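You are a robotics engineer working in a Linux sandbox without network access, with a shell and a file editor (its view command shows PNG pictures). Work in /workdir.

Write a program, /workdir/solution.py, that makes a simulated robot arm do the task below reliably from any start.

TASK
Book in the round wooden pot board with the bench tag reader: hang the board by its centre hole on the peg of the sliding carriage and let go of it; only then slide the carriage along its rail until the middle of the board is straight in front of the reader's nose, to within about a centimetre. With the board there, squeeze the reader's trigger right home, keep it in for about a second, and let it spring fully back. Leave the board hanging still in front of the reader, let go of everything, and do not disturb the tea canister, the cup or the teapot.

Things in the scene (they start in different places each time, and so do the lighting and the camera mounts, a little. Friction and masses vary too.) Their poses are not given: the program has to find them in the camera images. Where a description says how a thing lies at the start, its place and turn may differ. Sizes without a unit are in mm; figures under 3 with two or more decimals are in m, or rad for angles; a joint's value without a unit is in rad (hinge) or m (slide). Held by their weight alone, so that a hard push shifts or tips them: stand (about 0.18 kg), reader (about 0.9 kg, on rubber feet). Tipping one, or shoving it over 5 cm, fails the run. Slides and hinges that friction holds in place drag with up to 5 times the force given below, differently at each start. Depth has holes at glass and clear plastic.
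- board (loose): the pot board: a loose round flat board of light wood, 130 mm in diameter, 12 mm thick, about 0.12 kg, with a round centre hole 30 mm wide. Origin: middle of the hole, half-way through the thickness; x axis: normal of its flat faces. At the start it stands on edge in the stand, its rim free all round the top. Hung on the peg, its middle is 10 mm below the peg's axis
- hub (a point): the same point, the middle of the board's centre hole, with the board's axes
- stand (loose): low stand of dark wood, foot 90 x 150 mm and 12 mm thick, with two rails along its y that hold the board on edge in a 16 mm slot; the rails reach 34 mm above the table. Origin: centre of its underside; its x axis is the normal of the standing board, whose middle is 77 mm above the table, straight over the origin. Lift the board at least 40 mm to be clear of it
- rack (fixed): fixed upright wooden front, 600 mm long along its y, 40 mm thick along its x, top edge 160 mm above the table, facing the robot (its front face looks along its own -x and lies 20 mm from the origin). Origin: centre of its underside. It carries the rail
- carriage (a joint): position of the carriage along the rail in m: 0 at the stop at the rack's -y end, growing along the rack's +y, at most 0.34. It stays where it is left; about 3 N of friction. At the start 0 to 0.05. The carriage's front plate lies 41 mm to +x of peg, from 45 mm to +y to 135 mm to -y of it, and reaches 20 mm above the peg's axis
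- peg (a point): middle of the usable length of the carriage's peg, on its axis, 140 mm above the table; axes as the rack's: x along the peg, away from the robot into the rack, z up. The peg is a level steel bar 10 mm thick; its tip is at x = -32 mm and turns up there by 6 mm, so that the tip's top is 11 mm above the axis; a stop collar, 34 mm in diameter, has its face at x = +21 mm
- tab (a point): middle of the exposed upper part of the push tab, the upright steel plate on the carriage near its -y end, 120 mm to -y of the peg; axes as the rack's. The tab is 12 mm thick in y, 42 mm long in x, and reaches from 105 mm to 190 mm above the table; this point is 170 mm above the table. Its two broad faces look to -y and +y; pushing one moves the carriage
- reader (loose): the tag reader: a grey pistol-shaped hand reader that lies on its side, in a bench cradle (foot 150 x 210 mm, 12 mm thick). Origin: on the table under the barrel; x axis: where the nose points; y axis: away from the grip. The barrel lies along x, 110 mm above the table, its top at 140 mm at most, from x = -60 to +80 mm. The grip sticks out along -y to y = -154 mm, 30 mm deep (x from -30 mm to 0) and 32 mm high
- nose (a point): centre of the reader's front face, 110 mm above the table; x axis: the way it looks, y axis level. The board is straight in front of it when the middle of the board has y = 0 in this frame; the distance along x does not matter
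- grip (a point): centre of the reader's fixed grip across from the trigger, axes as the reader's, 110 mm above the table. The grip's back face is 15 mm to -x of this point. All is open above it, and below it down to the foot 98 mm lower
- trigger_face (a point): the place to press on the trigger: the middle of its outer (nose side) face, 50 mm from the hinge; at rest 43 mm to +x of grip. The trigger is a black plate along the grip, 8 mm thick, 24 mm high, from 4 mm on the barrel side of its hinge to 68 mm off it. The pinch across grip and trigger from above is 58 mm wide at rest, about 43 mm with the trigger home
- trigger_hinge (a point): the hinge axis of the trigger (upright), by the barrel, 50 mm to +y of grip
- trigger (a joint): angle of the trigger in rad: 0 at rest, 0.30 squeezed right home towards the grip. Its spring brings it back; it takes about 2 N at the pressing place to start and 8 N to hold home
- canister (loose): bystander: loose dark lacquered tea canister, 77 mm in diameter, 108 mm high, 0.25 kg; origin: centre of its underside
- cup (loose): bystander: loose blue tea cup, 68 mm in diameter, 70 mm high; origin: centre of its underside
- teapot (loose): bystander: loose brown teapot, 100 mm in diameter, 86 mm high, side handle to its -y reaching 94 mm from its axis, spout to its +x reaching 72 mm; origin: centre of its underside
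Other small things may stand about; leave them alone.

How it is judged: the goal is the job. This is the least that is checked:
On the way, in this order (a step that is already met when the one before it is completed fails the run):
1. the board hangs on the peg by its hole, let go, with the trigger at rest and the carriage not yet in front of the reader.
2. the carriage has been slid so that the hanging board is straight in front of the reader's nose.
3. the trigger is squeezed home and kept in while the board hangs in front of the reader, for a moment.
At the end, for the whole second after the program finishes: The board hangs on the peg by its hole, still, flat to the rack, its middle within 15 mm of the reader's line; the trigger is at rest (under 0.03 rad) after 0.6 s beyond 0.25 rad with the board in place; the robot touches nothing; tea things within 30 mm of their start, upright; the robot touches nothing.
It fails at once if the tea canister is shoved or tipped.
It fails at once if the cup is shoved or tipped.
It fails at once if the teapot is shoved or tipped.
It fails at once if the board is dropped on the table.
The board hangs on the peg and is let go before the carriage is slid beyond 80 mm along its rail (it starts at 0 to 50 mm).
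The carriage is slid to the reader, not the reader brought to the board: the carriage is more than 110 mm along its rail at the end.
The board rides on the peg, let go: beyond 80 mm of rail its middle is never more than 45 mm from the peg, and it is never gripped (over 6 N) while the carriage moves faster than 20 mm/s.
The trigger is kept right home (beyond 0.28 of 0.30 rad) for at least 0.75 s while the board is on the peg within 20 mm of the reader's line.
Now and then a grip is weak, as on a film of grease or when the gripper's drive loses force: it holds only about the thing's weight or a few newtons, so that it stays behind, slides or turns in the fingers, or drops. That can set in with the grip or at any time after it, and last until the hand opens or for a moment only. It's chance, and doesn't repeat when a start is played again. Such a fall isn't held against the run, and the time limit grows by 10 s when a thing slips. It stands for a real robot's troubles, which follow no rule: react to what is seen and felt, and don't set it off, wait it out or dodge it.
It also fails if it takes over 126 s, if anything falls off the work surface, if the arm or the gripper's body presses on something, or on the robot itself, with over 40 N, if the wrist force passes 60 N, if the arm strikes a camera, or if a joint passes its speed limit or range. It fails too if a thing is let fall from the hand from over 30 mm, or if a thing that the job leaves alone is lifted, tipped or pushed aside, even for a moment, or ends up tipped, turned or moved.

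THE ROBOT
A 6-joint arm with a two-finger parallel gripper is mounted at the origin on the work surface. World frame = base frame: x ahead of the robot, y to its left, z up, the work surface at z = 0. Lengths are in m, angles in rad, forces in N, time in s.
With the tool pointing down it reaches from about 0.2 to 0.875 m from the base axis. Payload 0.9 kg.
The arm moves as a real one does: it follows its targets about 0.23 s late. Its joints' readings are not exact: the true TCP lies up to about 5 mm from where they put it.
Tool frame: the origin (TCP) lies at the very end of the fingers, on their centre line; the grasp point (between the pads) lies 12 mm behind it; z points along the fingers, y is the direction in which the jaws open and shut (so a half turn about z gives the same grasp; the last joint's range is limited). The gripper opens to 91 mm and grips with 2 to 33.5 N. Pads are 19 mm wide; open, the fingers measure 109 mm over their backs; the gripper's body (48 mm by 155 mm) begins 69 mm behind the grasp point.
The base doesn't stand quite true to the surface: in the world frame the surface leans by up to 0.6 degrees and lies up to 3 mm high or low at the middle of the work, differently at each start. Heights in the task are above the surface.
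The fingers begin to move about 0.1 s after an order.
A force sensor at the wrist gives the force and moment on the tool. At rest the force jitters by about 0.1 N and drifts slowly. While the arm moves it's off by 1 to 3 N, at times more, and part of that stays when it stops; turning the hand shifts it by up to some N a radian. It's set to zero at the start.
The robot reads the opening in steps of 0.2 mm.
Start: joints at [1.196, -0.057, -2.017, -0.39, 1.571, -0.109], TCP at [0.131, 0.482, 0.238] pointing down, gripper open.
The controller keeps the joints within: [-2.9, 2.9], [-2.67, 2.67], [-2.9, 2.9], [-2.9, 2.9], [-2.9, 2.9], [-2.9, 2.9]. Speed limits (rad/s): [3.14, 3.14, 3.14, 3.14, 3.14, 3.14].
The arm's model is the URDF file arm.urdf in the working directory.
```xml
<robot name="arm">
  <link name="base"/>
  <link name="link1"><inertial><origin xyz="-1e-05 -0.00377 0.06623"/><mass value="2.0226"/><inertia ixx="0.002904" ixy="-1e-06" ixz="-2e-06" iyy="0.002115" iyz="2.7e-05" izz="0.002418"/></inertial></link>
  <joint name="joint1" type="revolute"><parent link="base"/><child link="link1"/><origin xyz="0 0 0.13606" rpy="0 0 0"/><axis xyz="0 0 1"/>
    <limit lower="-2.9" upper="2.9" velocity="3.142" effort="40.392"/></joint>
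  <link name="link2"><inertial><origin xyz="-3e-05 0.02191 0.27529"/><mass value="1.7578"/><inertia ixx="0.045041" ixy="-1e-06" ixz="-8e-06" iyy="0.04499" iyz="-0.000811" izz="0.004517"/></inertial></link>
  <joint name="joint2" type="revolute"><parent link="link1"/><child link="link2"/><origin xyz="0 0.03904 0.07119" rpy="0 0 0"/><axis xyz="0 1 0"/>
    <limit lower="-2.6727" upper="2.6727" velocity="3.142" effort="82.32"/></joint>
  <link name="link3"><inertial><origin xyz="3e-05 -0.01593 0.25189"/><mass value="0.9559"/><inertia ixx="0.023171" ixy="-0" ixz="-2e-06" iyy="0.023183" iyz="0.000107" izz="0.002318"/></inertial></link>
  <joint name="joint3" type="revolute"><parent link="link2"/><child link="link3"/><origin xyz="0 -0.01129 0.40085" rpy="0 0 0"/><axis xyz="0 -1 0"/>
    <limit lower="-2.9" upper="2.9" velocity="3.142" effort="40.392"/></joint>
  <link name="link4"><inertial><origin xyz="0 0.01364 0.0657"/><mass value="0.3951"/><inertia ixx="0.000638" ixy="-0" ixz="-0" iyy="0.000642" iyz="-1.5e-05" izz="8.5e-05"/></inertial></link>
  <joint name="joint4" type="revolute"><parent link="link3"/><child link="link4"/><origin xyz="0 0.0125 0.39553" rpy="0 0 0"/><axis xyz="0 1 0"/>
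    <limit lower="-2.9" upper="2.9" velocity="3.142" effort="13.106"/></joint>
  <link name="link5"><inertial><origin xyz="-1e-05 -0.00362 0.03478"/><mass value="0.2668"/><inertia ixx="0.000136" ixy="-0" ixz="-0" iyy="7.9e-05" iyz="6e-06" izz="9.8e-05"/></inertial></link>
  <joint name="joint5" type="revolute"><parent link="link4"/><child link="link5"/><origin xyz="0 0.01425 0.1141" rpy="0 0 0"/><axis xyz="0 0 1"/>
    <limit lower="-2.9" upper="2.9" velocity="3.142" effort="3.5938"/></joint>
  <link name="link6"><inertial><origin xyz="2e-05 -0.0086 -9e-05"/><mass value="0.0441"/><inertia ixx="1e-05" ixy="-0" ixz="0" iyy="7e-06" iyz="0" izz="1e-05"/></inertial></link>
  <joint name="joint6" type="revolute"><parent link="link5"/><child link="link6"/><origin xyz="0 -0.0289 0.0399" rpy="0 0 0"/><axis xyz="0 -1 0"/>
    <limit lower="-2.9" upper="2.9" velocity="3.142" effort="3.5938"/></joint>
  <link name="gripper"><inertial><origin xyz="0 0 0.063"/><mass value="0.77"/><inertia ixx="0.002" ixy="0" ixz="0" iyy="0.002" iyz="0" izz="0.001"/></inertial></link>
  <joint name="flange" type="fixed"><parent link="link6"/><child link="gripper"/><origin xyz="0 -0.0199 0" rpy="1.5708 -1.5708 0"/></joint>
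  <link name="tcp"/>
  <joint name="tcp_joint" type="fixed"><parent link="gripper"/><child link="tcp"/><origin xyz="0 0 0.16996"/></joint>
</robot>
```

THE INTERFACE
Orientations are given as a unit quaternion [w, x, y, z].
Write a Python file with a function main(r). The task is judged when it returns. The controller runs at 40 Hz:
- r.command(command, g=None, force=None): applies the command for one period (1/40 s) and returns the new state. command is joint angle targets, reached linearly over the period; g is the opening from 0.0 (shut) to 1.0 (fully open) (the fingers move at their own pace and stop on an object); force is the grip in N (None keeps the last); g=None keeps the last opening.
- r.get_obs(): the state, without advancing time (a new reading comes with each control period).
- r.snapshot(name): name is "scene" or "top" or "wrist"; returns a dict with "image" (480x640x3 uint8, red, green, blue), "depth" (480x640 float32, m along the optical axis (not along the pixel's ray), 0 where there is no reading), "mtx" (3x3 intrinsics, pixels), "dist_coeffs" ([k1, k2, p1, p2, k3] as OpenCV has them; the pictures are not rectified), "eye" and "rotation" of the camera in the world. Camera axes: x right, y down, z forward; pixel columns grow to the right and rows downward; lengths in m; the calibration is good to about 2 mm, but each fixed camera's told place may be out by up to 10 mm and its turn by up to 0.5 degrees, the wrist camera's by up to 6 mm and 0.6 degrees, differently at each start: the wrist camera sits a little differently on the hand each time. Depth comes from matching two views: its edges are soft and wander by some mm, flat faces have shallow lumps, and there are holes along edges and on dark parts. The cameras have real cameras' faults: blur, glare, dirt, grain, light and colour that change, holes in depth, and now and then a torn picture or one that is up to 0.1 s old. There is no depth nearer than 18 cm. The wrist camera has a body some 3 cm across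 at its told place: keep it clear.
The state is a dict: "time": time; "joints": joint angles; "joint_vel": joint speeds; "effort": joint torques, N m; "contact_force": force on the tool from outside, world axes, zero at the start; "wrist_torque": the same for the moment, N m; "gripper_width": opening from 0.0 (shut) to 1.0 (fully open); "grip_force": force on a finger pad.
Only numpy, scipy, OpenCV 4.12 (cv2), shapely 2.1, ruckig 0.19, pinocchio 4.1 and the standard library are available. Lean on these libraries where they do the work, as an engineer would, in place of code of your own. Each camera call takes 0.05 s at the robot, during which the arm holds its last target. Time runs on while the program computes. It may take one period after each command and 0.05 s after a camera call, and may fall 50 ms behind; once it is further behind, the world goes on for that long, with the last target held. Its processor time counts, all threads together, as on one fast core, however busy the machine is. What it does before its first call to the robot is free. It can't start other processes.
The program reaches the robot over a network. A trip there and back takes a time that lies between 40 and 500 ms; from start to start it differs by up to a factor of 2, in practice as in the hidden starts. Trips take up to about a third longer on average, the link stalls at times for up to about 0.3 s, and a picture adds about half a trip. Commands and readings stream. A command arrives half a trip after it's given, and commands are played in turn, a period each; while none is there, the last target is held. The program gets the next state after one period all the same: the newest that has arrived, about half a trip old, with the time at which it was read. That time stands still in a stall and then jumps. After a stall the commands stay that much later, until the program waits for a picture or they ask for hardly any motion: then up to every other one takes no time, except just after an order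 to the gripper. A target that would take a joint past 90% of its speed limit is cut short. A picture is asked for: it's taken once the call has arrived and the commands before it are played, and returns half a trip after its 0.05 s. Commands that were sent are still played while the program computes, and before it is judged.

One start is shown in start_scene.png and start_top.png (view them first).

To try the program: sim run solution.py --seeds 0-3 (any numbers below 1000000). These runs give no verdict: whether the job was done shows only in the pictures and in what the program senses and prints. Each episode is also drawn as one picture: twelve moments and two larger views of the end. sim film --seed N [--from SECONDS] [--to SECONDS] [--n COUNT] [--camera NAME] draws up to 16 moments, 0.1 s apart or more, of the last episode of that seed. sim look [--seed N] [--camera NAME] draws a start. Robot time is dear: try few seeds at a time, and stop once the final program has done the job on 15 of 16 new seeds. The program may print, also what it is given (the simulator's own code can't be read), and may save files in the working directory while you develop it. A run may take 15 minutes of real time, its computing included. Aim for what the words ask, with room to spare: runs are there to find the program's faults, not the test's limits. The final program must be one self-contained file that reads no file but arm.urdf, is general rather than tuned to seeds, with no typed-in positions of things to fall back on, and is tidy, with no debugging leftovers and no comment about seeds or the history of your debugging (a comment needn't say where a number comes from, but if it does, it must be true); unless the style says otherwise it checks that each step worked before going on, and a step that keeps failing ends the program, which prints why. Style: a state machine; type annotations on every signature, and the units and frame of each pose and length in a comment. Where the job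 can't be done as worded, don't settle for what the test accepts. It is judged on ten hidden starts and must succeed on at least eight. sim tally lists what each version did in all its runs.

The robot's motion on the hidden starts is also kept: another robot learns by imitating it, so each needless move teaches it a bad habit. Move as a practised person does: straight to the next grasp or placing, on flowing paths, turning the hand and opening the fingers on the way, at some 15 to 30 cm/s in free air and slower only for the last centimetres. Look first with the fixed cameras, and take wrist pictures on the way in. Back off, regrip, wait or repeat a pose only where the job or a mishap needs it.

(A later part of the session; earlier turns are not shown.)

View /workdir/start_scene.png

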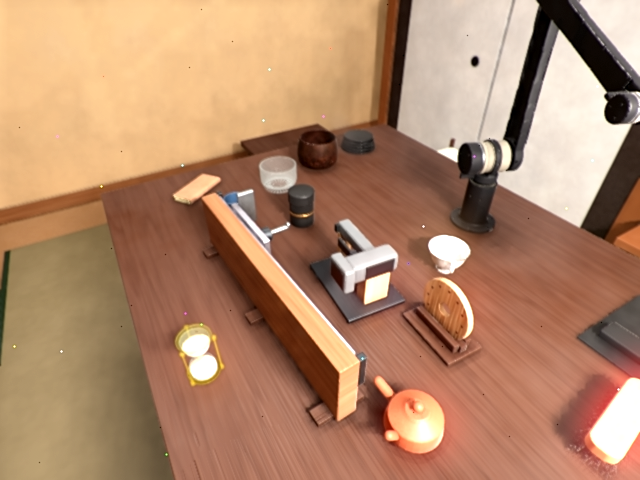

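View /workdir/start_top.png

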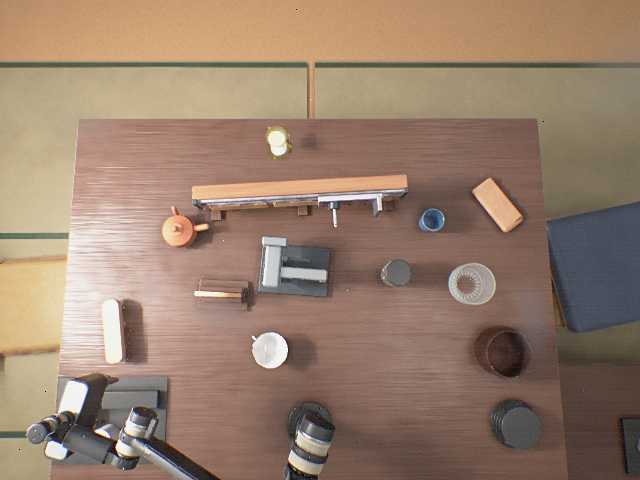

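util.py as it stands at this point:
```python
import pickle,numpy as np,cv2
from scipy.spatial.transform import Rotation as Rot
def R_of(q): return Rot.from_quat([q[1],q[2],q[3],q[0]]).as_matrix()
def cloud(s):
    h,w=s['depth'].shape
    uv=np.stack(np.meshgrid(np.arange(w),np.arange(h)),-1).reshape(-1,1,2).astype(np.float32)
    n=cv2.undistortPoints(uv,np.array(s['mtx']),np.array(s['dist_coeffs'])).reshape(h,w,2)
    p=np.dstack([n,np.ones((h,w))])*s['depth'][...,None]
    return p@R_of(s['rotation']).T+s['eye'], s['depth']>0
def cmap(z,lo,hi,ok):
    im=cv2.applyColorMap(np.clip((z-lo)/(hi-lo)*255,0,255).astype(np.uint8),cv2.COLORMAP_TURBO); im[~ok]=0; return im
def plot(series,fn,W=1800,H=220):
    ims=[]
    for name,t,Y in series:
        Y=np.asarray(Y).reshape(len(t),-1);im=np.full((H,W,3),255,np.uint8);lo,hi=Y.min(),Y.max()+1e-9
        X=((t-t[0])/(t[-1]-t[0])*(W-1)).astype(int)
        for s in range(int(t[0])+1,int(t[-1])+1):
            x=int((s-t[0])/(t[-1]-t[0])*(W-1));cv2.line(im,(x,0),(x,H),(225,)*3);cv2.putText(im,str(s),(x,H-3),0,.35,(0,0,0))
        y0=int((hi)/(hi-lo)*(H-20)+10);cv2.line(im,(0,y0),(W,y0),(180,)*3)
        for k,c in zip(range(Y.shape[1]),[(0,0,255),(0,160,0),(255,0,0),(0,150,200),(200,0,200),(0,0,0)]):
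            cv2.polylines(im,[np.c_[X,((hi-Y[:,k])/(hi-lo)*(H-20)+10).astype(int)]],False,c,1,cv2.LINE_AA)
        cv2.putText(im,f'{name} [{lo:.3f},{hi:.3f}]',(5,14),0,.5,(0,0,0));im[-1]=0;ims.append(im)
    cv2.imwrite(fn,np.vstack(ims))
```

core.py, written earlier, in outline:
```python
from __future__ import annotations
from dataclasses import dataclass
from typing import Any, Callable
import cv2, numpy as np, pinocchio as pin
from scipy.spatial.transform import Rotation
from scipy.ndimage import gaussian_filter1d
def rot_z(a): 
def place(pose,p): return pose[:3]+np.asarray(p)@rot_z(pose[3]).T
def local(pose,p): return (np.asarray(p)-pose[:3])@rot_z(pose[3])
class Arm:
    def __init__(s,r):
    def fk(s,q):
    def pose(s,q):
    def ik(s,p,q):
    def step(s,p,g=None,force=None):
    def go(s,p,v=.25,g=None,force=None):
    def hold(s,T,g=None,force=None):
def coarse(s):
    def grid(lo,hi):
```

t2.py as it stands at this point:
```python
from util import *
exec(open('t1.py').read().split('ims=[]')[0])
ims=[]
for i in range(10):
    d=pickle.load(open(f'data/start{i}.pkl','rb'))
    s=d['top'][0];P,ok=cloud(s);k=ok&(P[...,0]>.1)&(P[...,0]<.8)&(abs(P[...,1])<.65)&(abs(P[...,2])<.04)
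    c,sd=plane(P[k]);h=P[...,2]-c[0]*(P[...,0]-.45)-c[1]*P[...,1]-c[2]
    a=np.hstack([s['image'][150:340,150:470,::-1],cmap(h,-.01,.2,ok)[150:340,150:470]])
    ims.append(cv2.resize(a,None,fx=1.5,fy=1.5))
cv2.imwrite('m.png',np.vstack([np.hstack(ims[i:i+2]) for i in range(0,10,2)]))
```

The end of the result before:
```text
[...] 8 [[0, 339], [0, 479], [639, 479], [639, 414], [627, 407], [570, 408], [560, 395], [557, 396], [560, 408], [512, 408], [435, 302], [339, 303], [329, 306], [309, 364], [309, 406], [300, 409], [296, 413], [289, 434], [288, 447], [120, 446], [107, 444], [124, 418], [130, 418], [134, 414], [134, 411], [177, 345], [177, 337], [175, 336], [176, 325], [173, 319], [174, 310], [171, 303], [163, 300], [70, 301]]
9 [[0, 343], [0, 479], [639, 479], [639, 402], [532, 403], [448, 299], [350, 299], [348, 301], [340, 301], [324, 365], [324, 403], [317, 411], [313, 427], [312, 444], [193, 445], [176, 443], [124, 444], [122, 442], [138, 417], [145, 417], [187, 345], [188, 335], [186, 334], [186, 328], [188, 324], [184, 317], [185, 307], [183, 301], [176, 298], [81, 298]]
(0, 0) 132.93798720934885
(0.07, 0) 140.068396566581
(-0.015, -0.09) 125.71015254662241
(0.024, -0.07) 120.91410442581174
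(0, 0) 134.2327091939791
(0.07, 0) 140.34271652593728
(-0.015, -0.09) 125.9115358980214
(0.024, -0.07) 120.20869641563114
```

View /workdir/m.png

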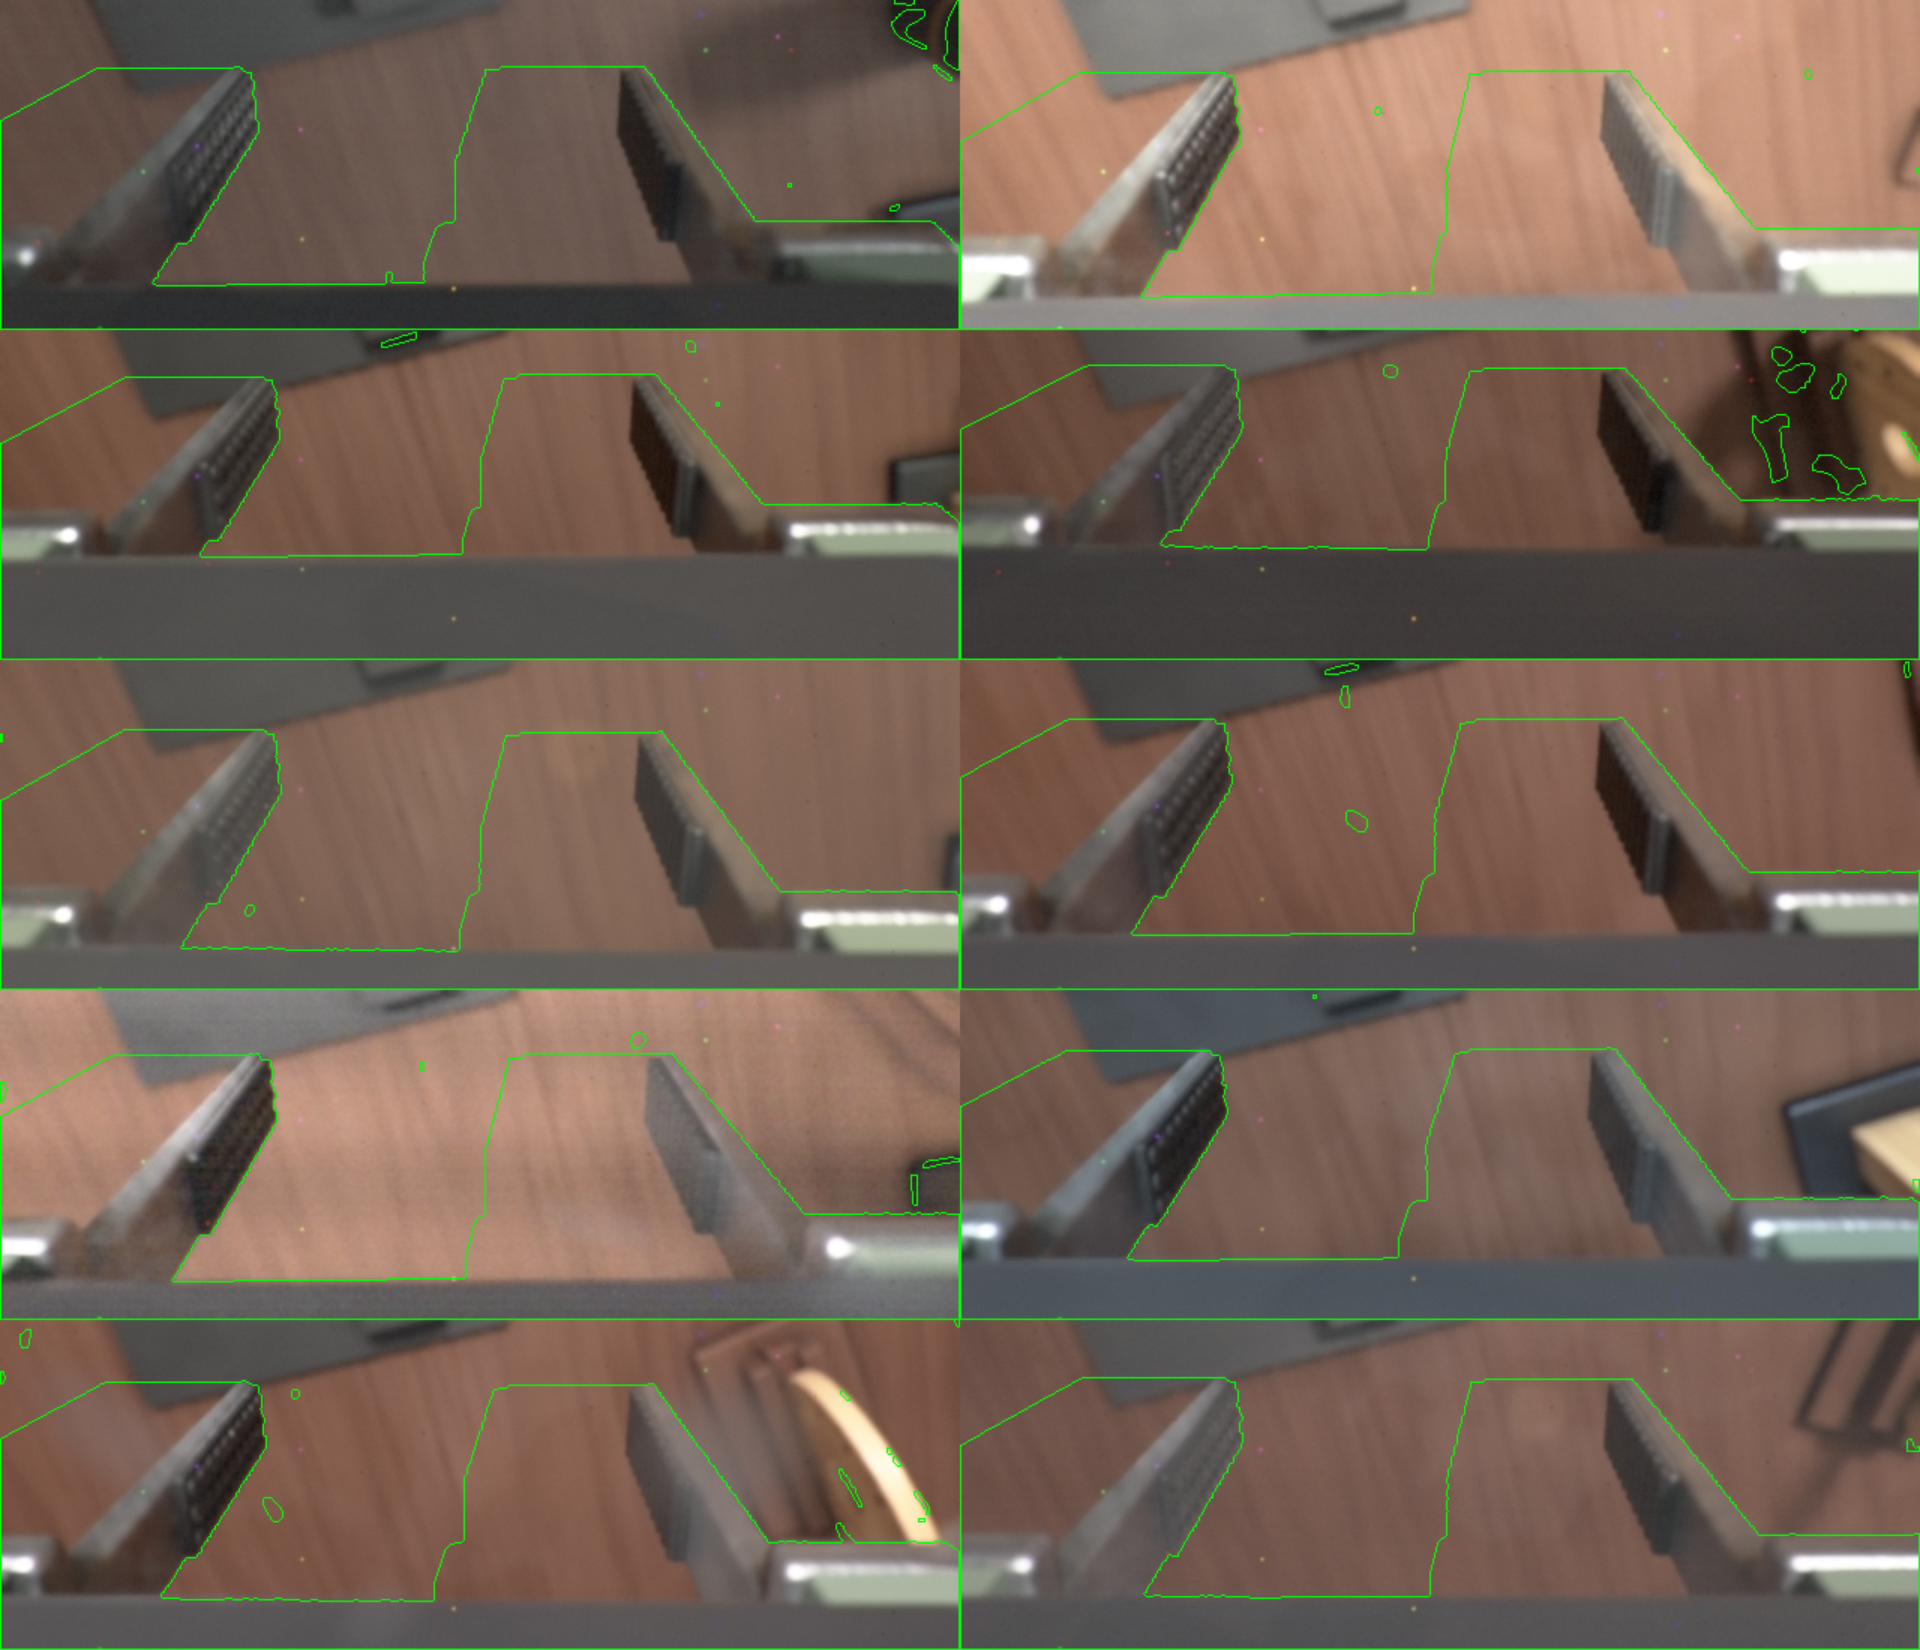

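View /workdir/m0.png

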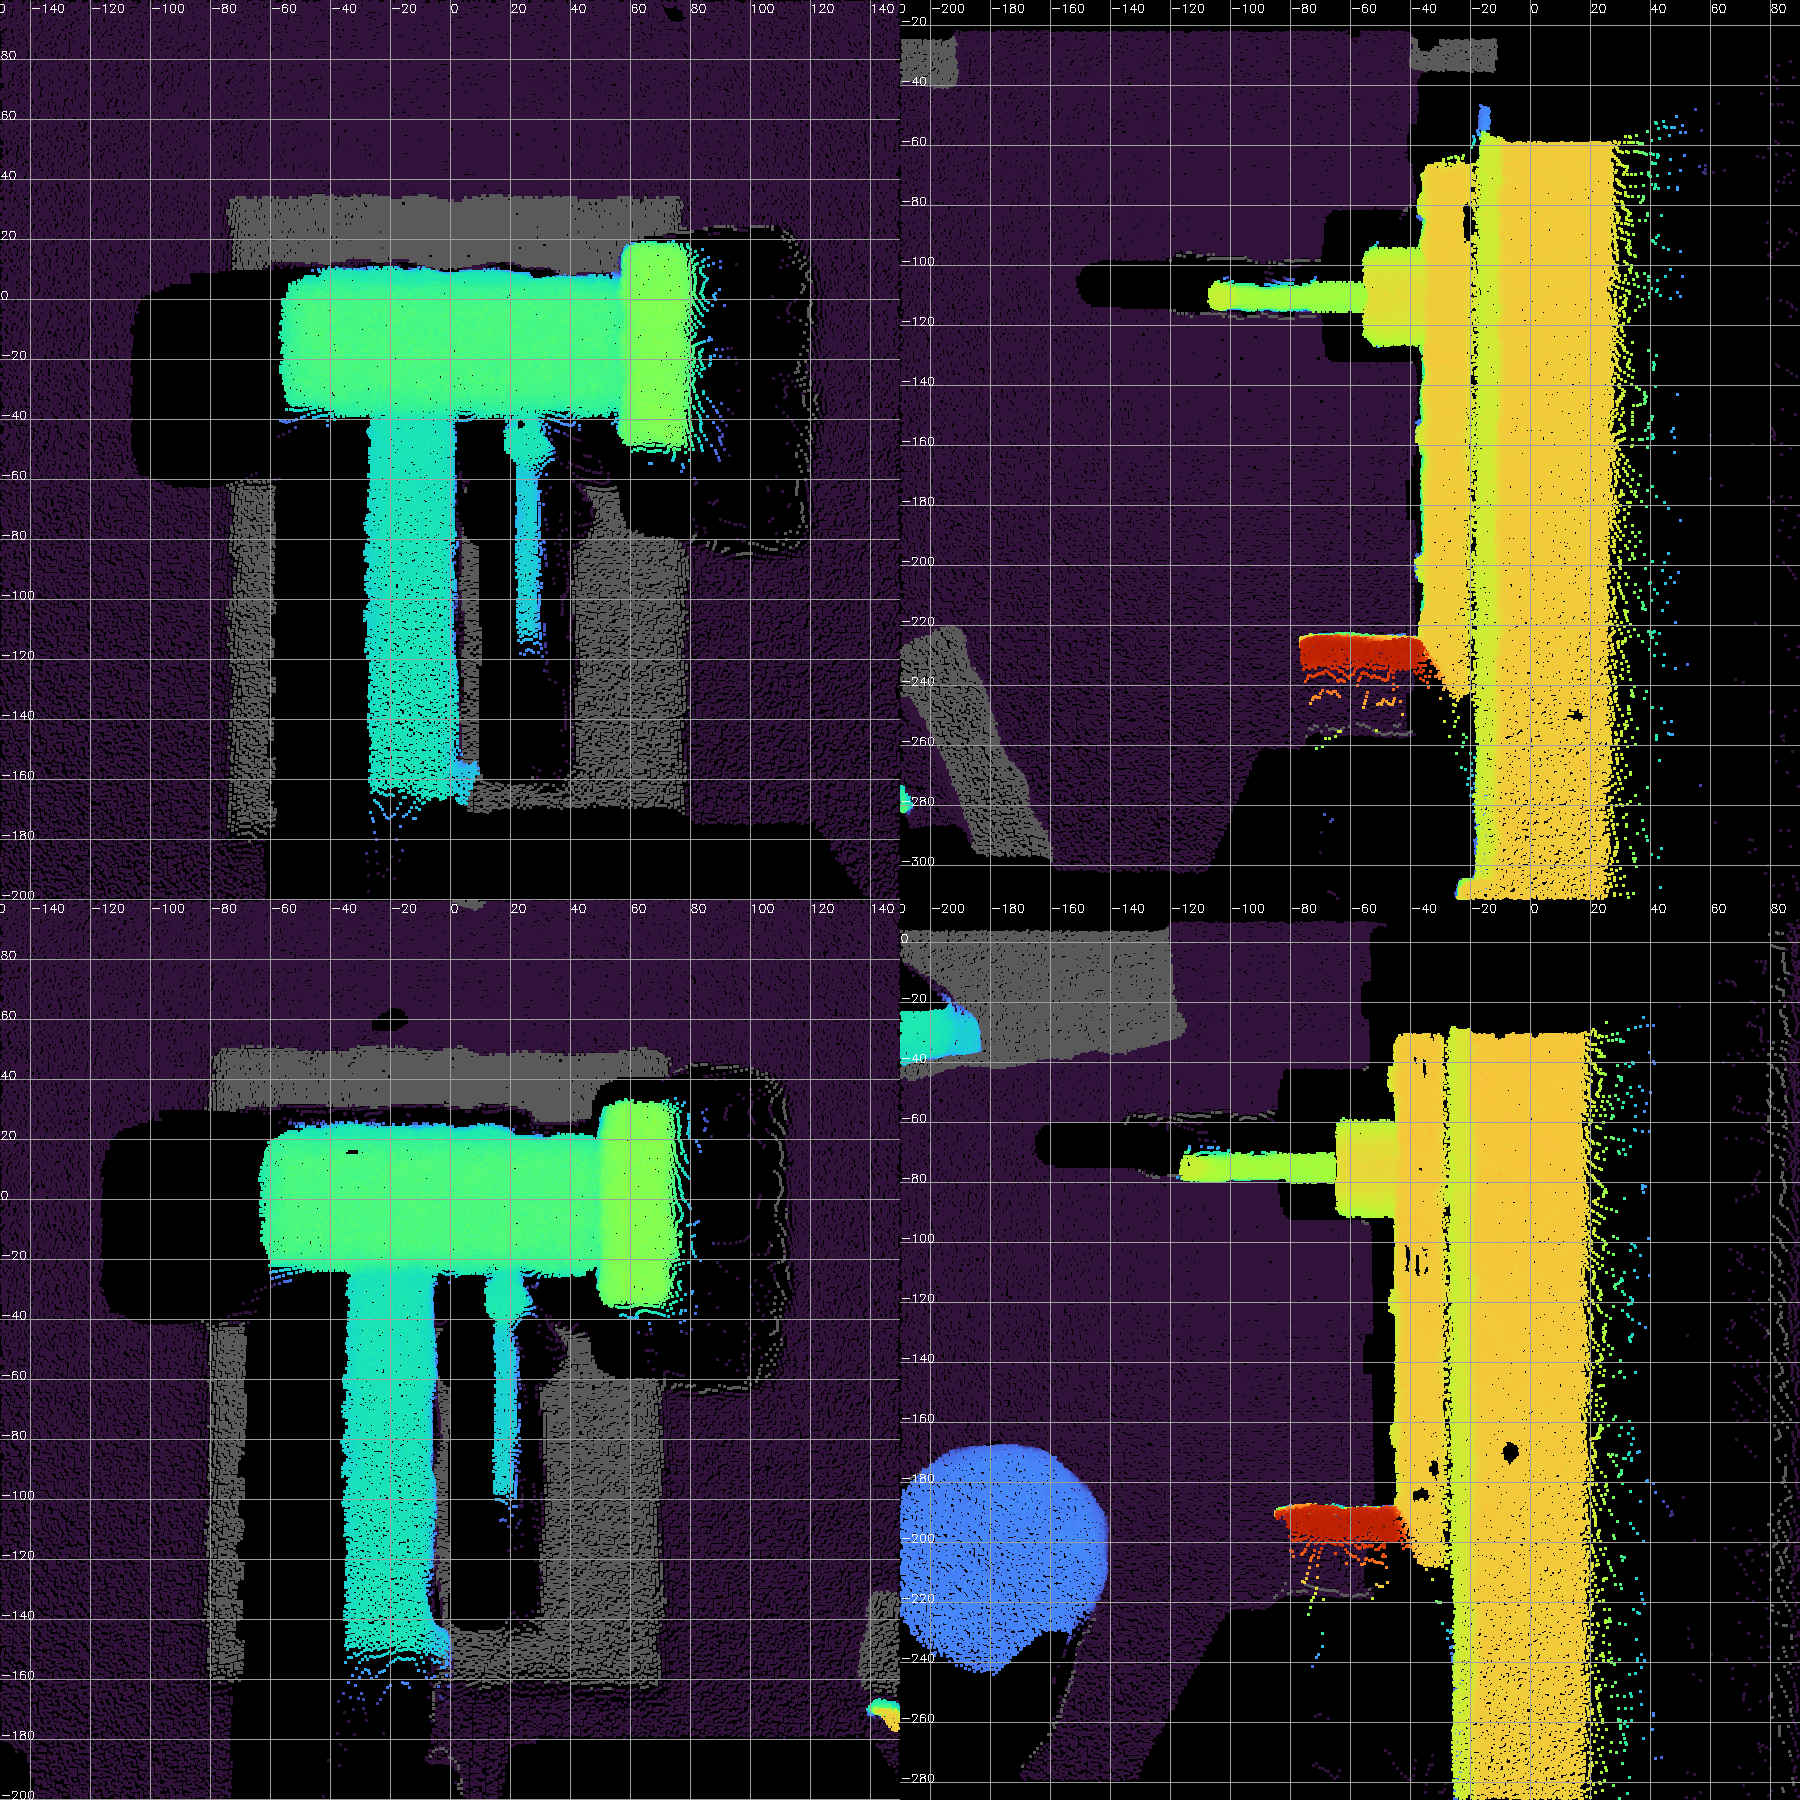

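```bash
cd /workdir; cat > t4.py <<'E'
from util import *
from core import *
from scipy.optimize import least_squares
from scipy.ndimage import map_coordinates
np.set_printoptions(precision=2,suppress=True,linewidth=170)
def sdf(m):
    return cv2.GaussianBlur(np.where(m>0,.5-cv2.distanceTransform(m,cv2.DIST_L2,5),cv2.distanceTransform(1-m,cv2.DIST_L2,5)-.5).astype(np.float32),(0,0),1)
data=[]
for i in range(10):
    d=pickle.load(open(f'data/start{i}.pkl','rb'));s=d['wrist'][0]
    class R:
        def get_obs(s): return d['obs']
    T=Arm(R()).fk(d['obs']['joints'])
    m=cv2.morphologyEx((s['depth']==0).astype(np.uint8),cv2.MORPH_OPEN,np.ones((3,3)))
    n,l=cv2.connectedComponents(m); m=(l==l[-1,320]).astype(np.uint8)
    data.append((sdf(m),T.rotation.T@(s['eye']-T.translation),T.rotation.T@R_of(s['rotation']),s))
def model(g):
    wt,xb,yb,yc0,yc1,xd,zd,xe,ze=g
    L=lambda a,b,n=12:np.linspace(a,b,n)
    return np.vstack([L([wt,-50,0],[wt,-52,0],6),L([wt,49,0],[wt,51,0],6),L([xb,yb,-8],[xb,yb,-32]),L([9.5,yc0,-6],[9.5,yc1,-45]),L([xd,-28,zd],[xd,-5,zd]),L([xe,55,ze],[xe,66,ze])])*1e-3
def res(g,c,D):
    F,e,R,s=D; R2=R@Rot.from_rotvec(np.radians(c[3:])).as_matrix()
    p=(model(g)-e-c[:3]*1e-3)@R2
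    uv=cv2.projectPoints(p,np.zeros(3),np.zeros(3),np.array(s['mtx']),np.array(s['dist_coeffs']))[0][:,0]
    return map_coordinates(F,uv.T[::-1],order=1,mode='nearest'),uv
g0=np.array([9.5,-9.5,-45.5,53,54.5,24,-81,20,-72]);gs=np.array([2,1,.3,3,3,2,5,10,10])
def tot(x):
    g=x[:9];C=x[9:].reshape(-1,6)
    return np.concatenate([res(g,c,D)[0] for c,D in zip(C,data)]+[(g-g0)/gs,(C/[2.5,2.5,2.5,.25,.25,.25]).ravel()])
x=np.r_[g0,np.zeros(60)]
for fs in (10,2,1): x=least_squares(tot,x,loss='soft_l1',f_scale=fs,diff_step=None,max_nfev=60).x
print(x[:9]);C=x[9:].reshape(-1,6);print(C,C.mean(0),np.linalg.norm(C[:,:3],axis=1))
ims=[]
for c,D in zip(C,data):
    r,uv=res(x[:9],c,D);print(r.std().round(2),r.reshape(5,12).mean(1));im=(D[0]>0).astype(np.uint8)[...,None].repeat(3,2)*200
    for p in uv: cv2.circle(im,tuple(np.round(p).astype(int)),1,(0,0,255),-1)
    ims.append(im[260:])
cv2.imwrite('m.png',np.vstack([np.hstack(ims[i:i+2]) for i in range(0,10,2)]))
E
python3 t4.py
```

View /workdir/m.png

```text
[  7.18  -9.5  -45.61  50.38  52.55  18.84 -87.12  17.21 -74.02]
[[ 0.63  4.2   1.51  0.29  0.22  0.09]
 [ 1.53 -0.64  2.12  0.32 -0.03  0.35]
 [-2.51  0.99 -4.73  0.25 -0.02  0.22]
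 [-4.71 -0.29 -2.37 -0.1  -0.15 -0.26]
 [ 3.23  0.02  0.3   0.03 -0.1  -0.31]
 [-1.35  0.52  2.83  0.03  0.09  0.07]
 [-1.03 -0.99  4.68  0.11  0.04  0.12]
 [-0.74  2.21  1.12  0.1   0.09  0.14]
 [ 0.74  2.74  1.94 -0.11 -0.06 -0.39]
 [-0.14 -1.75  2.7  -0.36  0.05 -0.1 ]] [-0.44  0.7   1.01  0.06  0.01 -0.01] [4.51 2.69 5.45 5.28 3.25 3.18 4.89 2.59 3.43 3.22]
0.32 [-0.05 -0.05  0.18  0.1  -0.09]
0.34 [ 0.08 -0.01 -0.01  0.06 -0.06]
0.36 [ 0.09  0.04 -0.06 -0.16  0.14]
0.34 [-0.06 -0.03  0.03  0.   -0.06]
0.29 [-0.11 -0.13  0.13 -0.02 -0.04]
0.29 [ 0.05  0.01 -0.04 -0.06 -0.03]
0.35 [-0.1  -0.09  0.06  0.04  0.01]
0.41 [ 0.22  0.25 -0.26 -0.06  0.09]
0.48 [-0.04  0.01 -0.03 -0.03 -0.25]
0.25 [-0.1  -0.04  0.02  0.1  -0.04]
```

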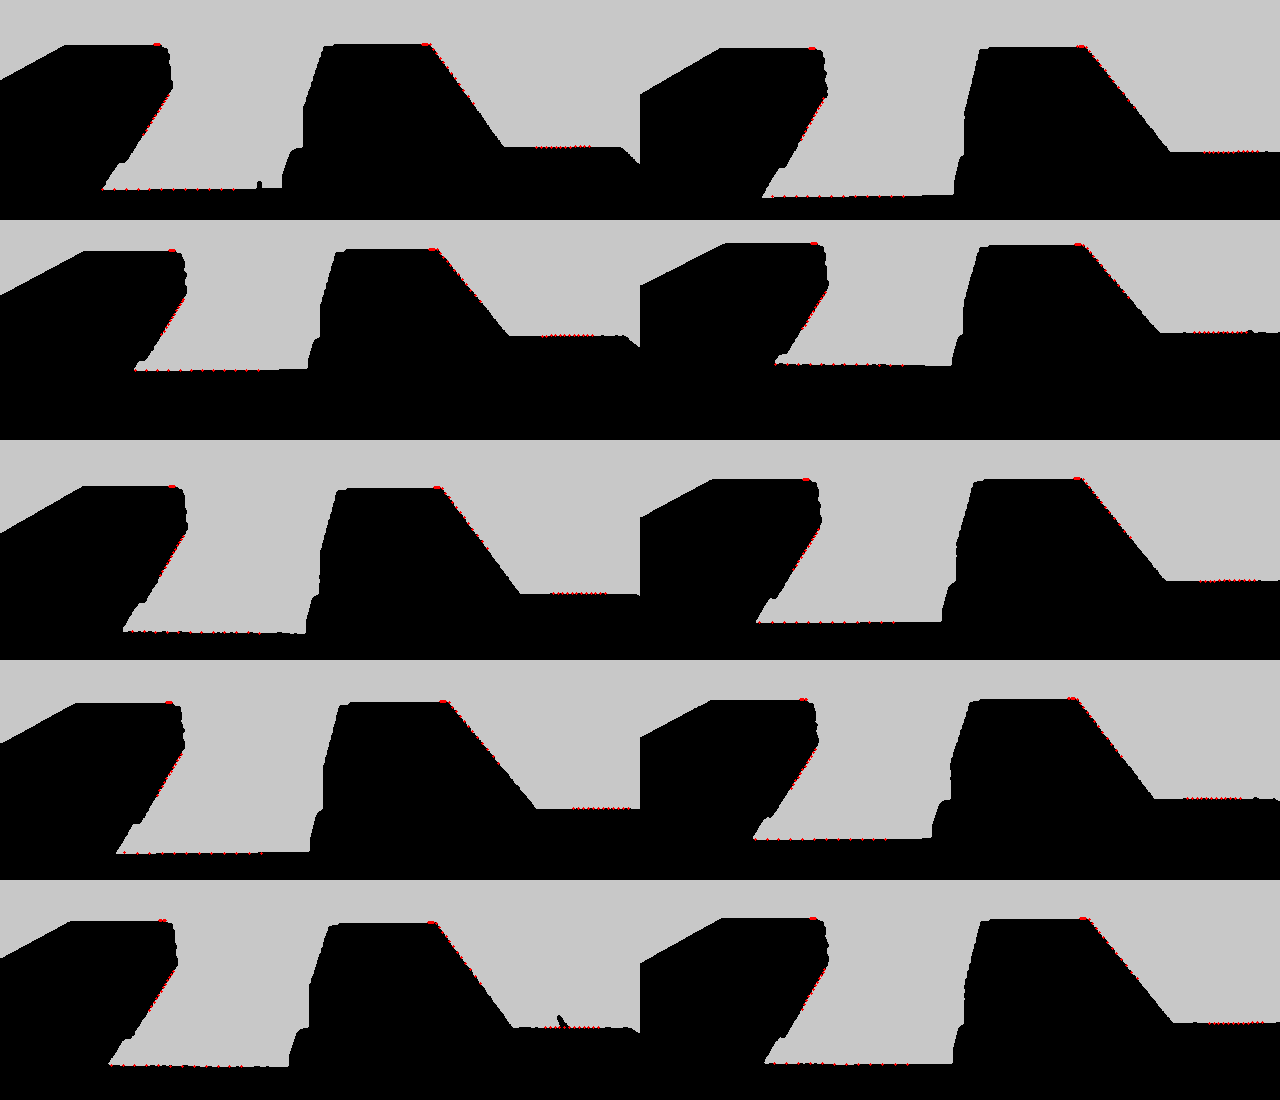

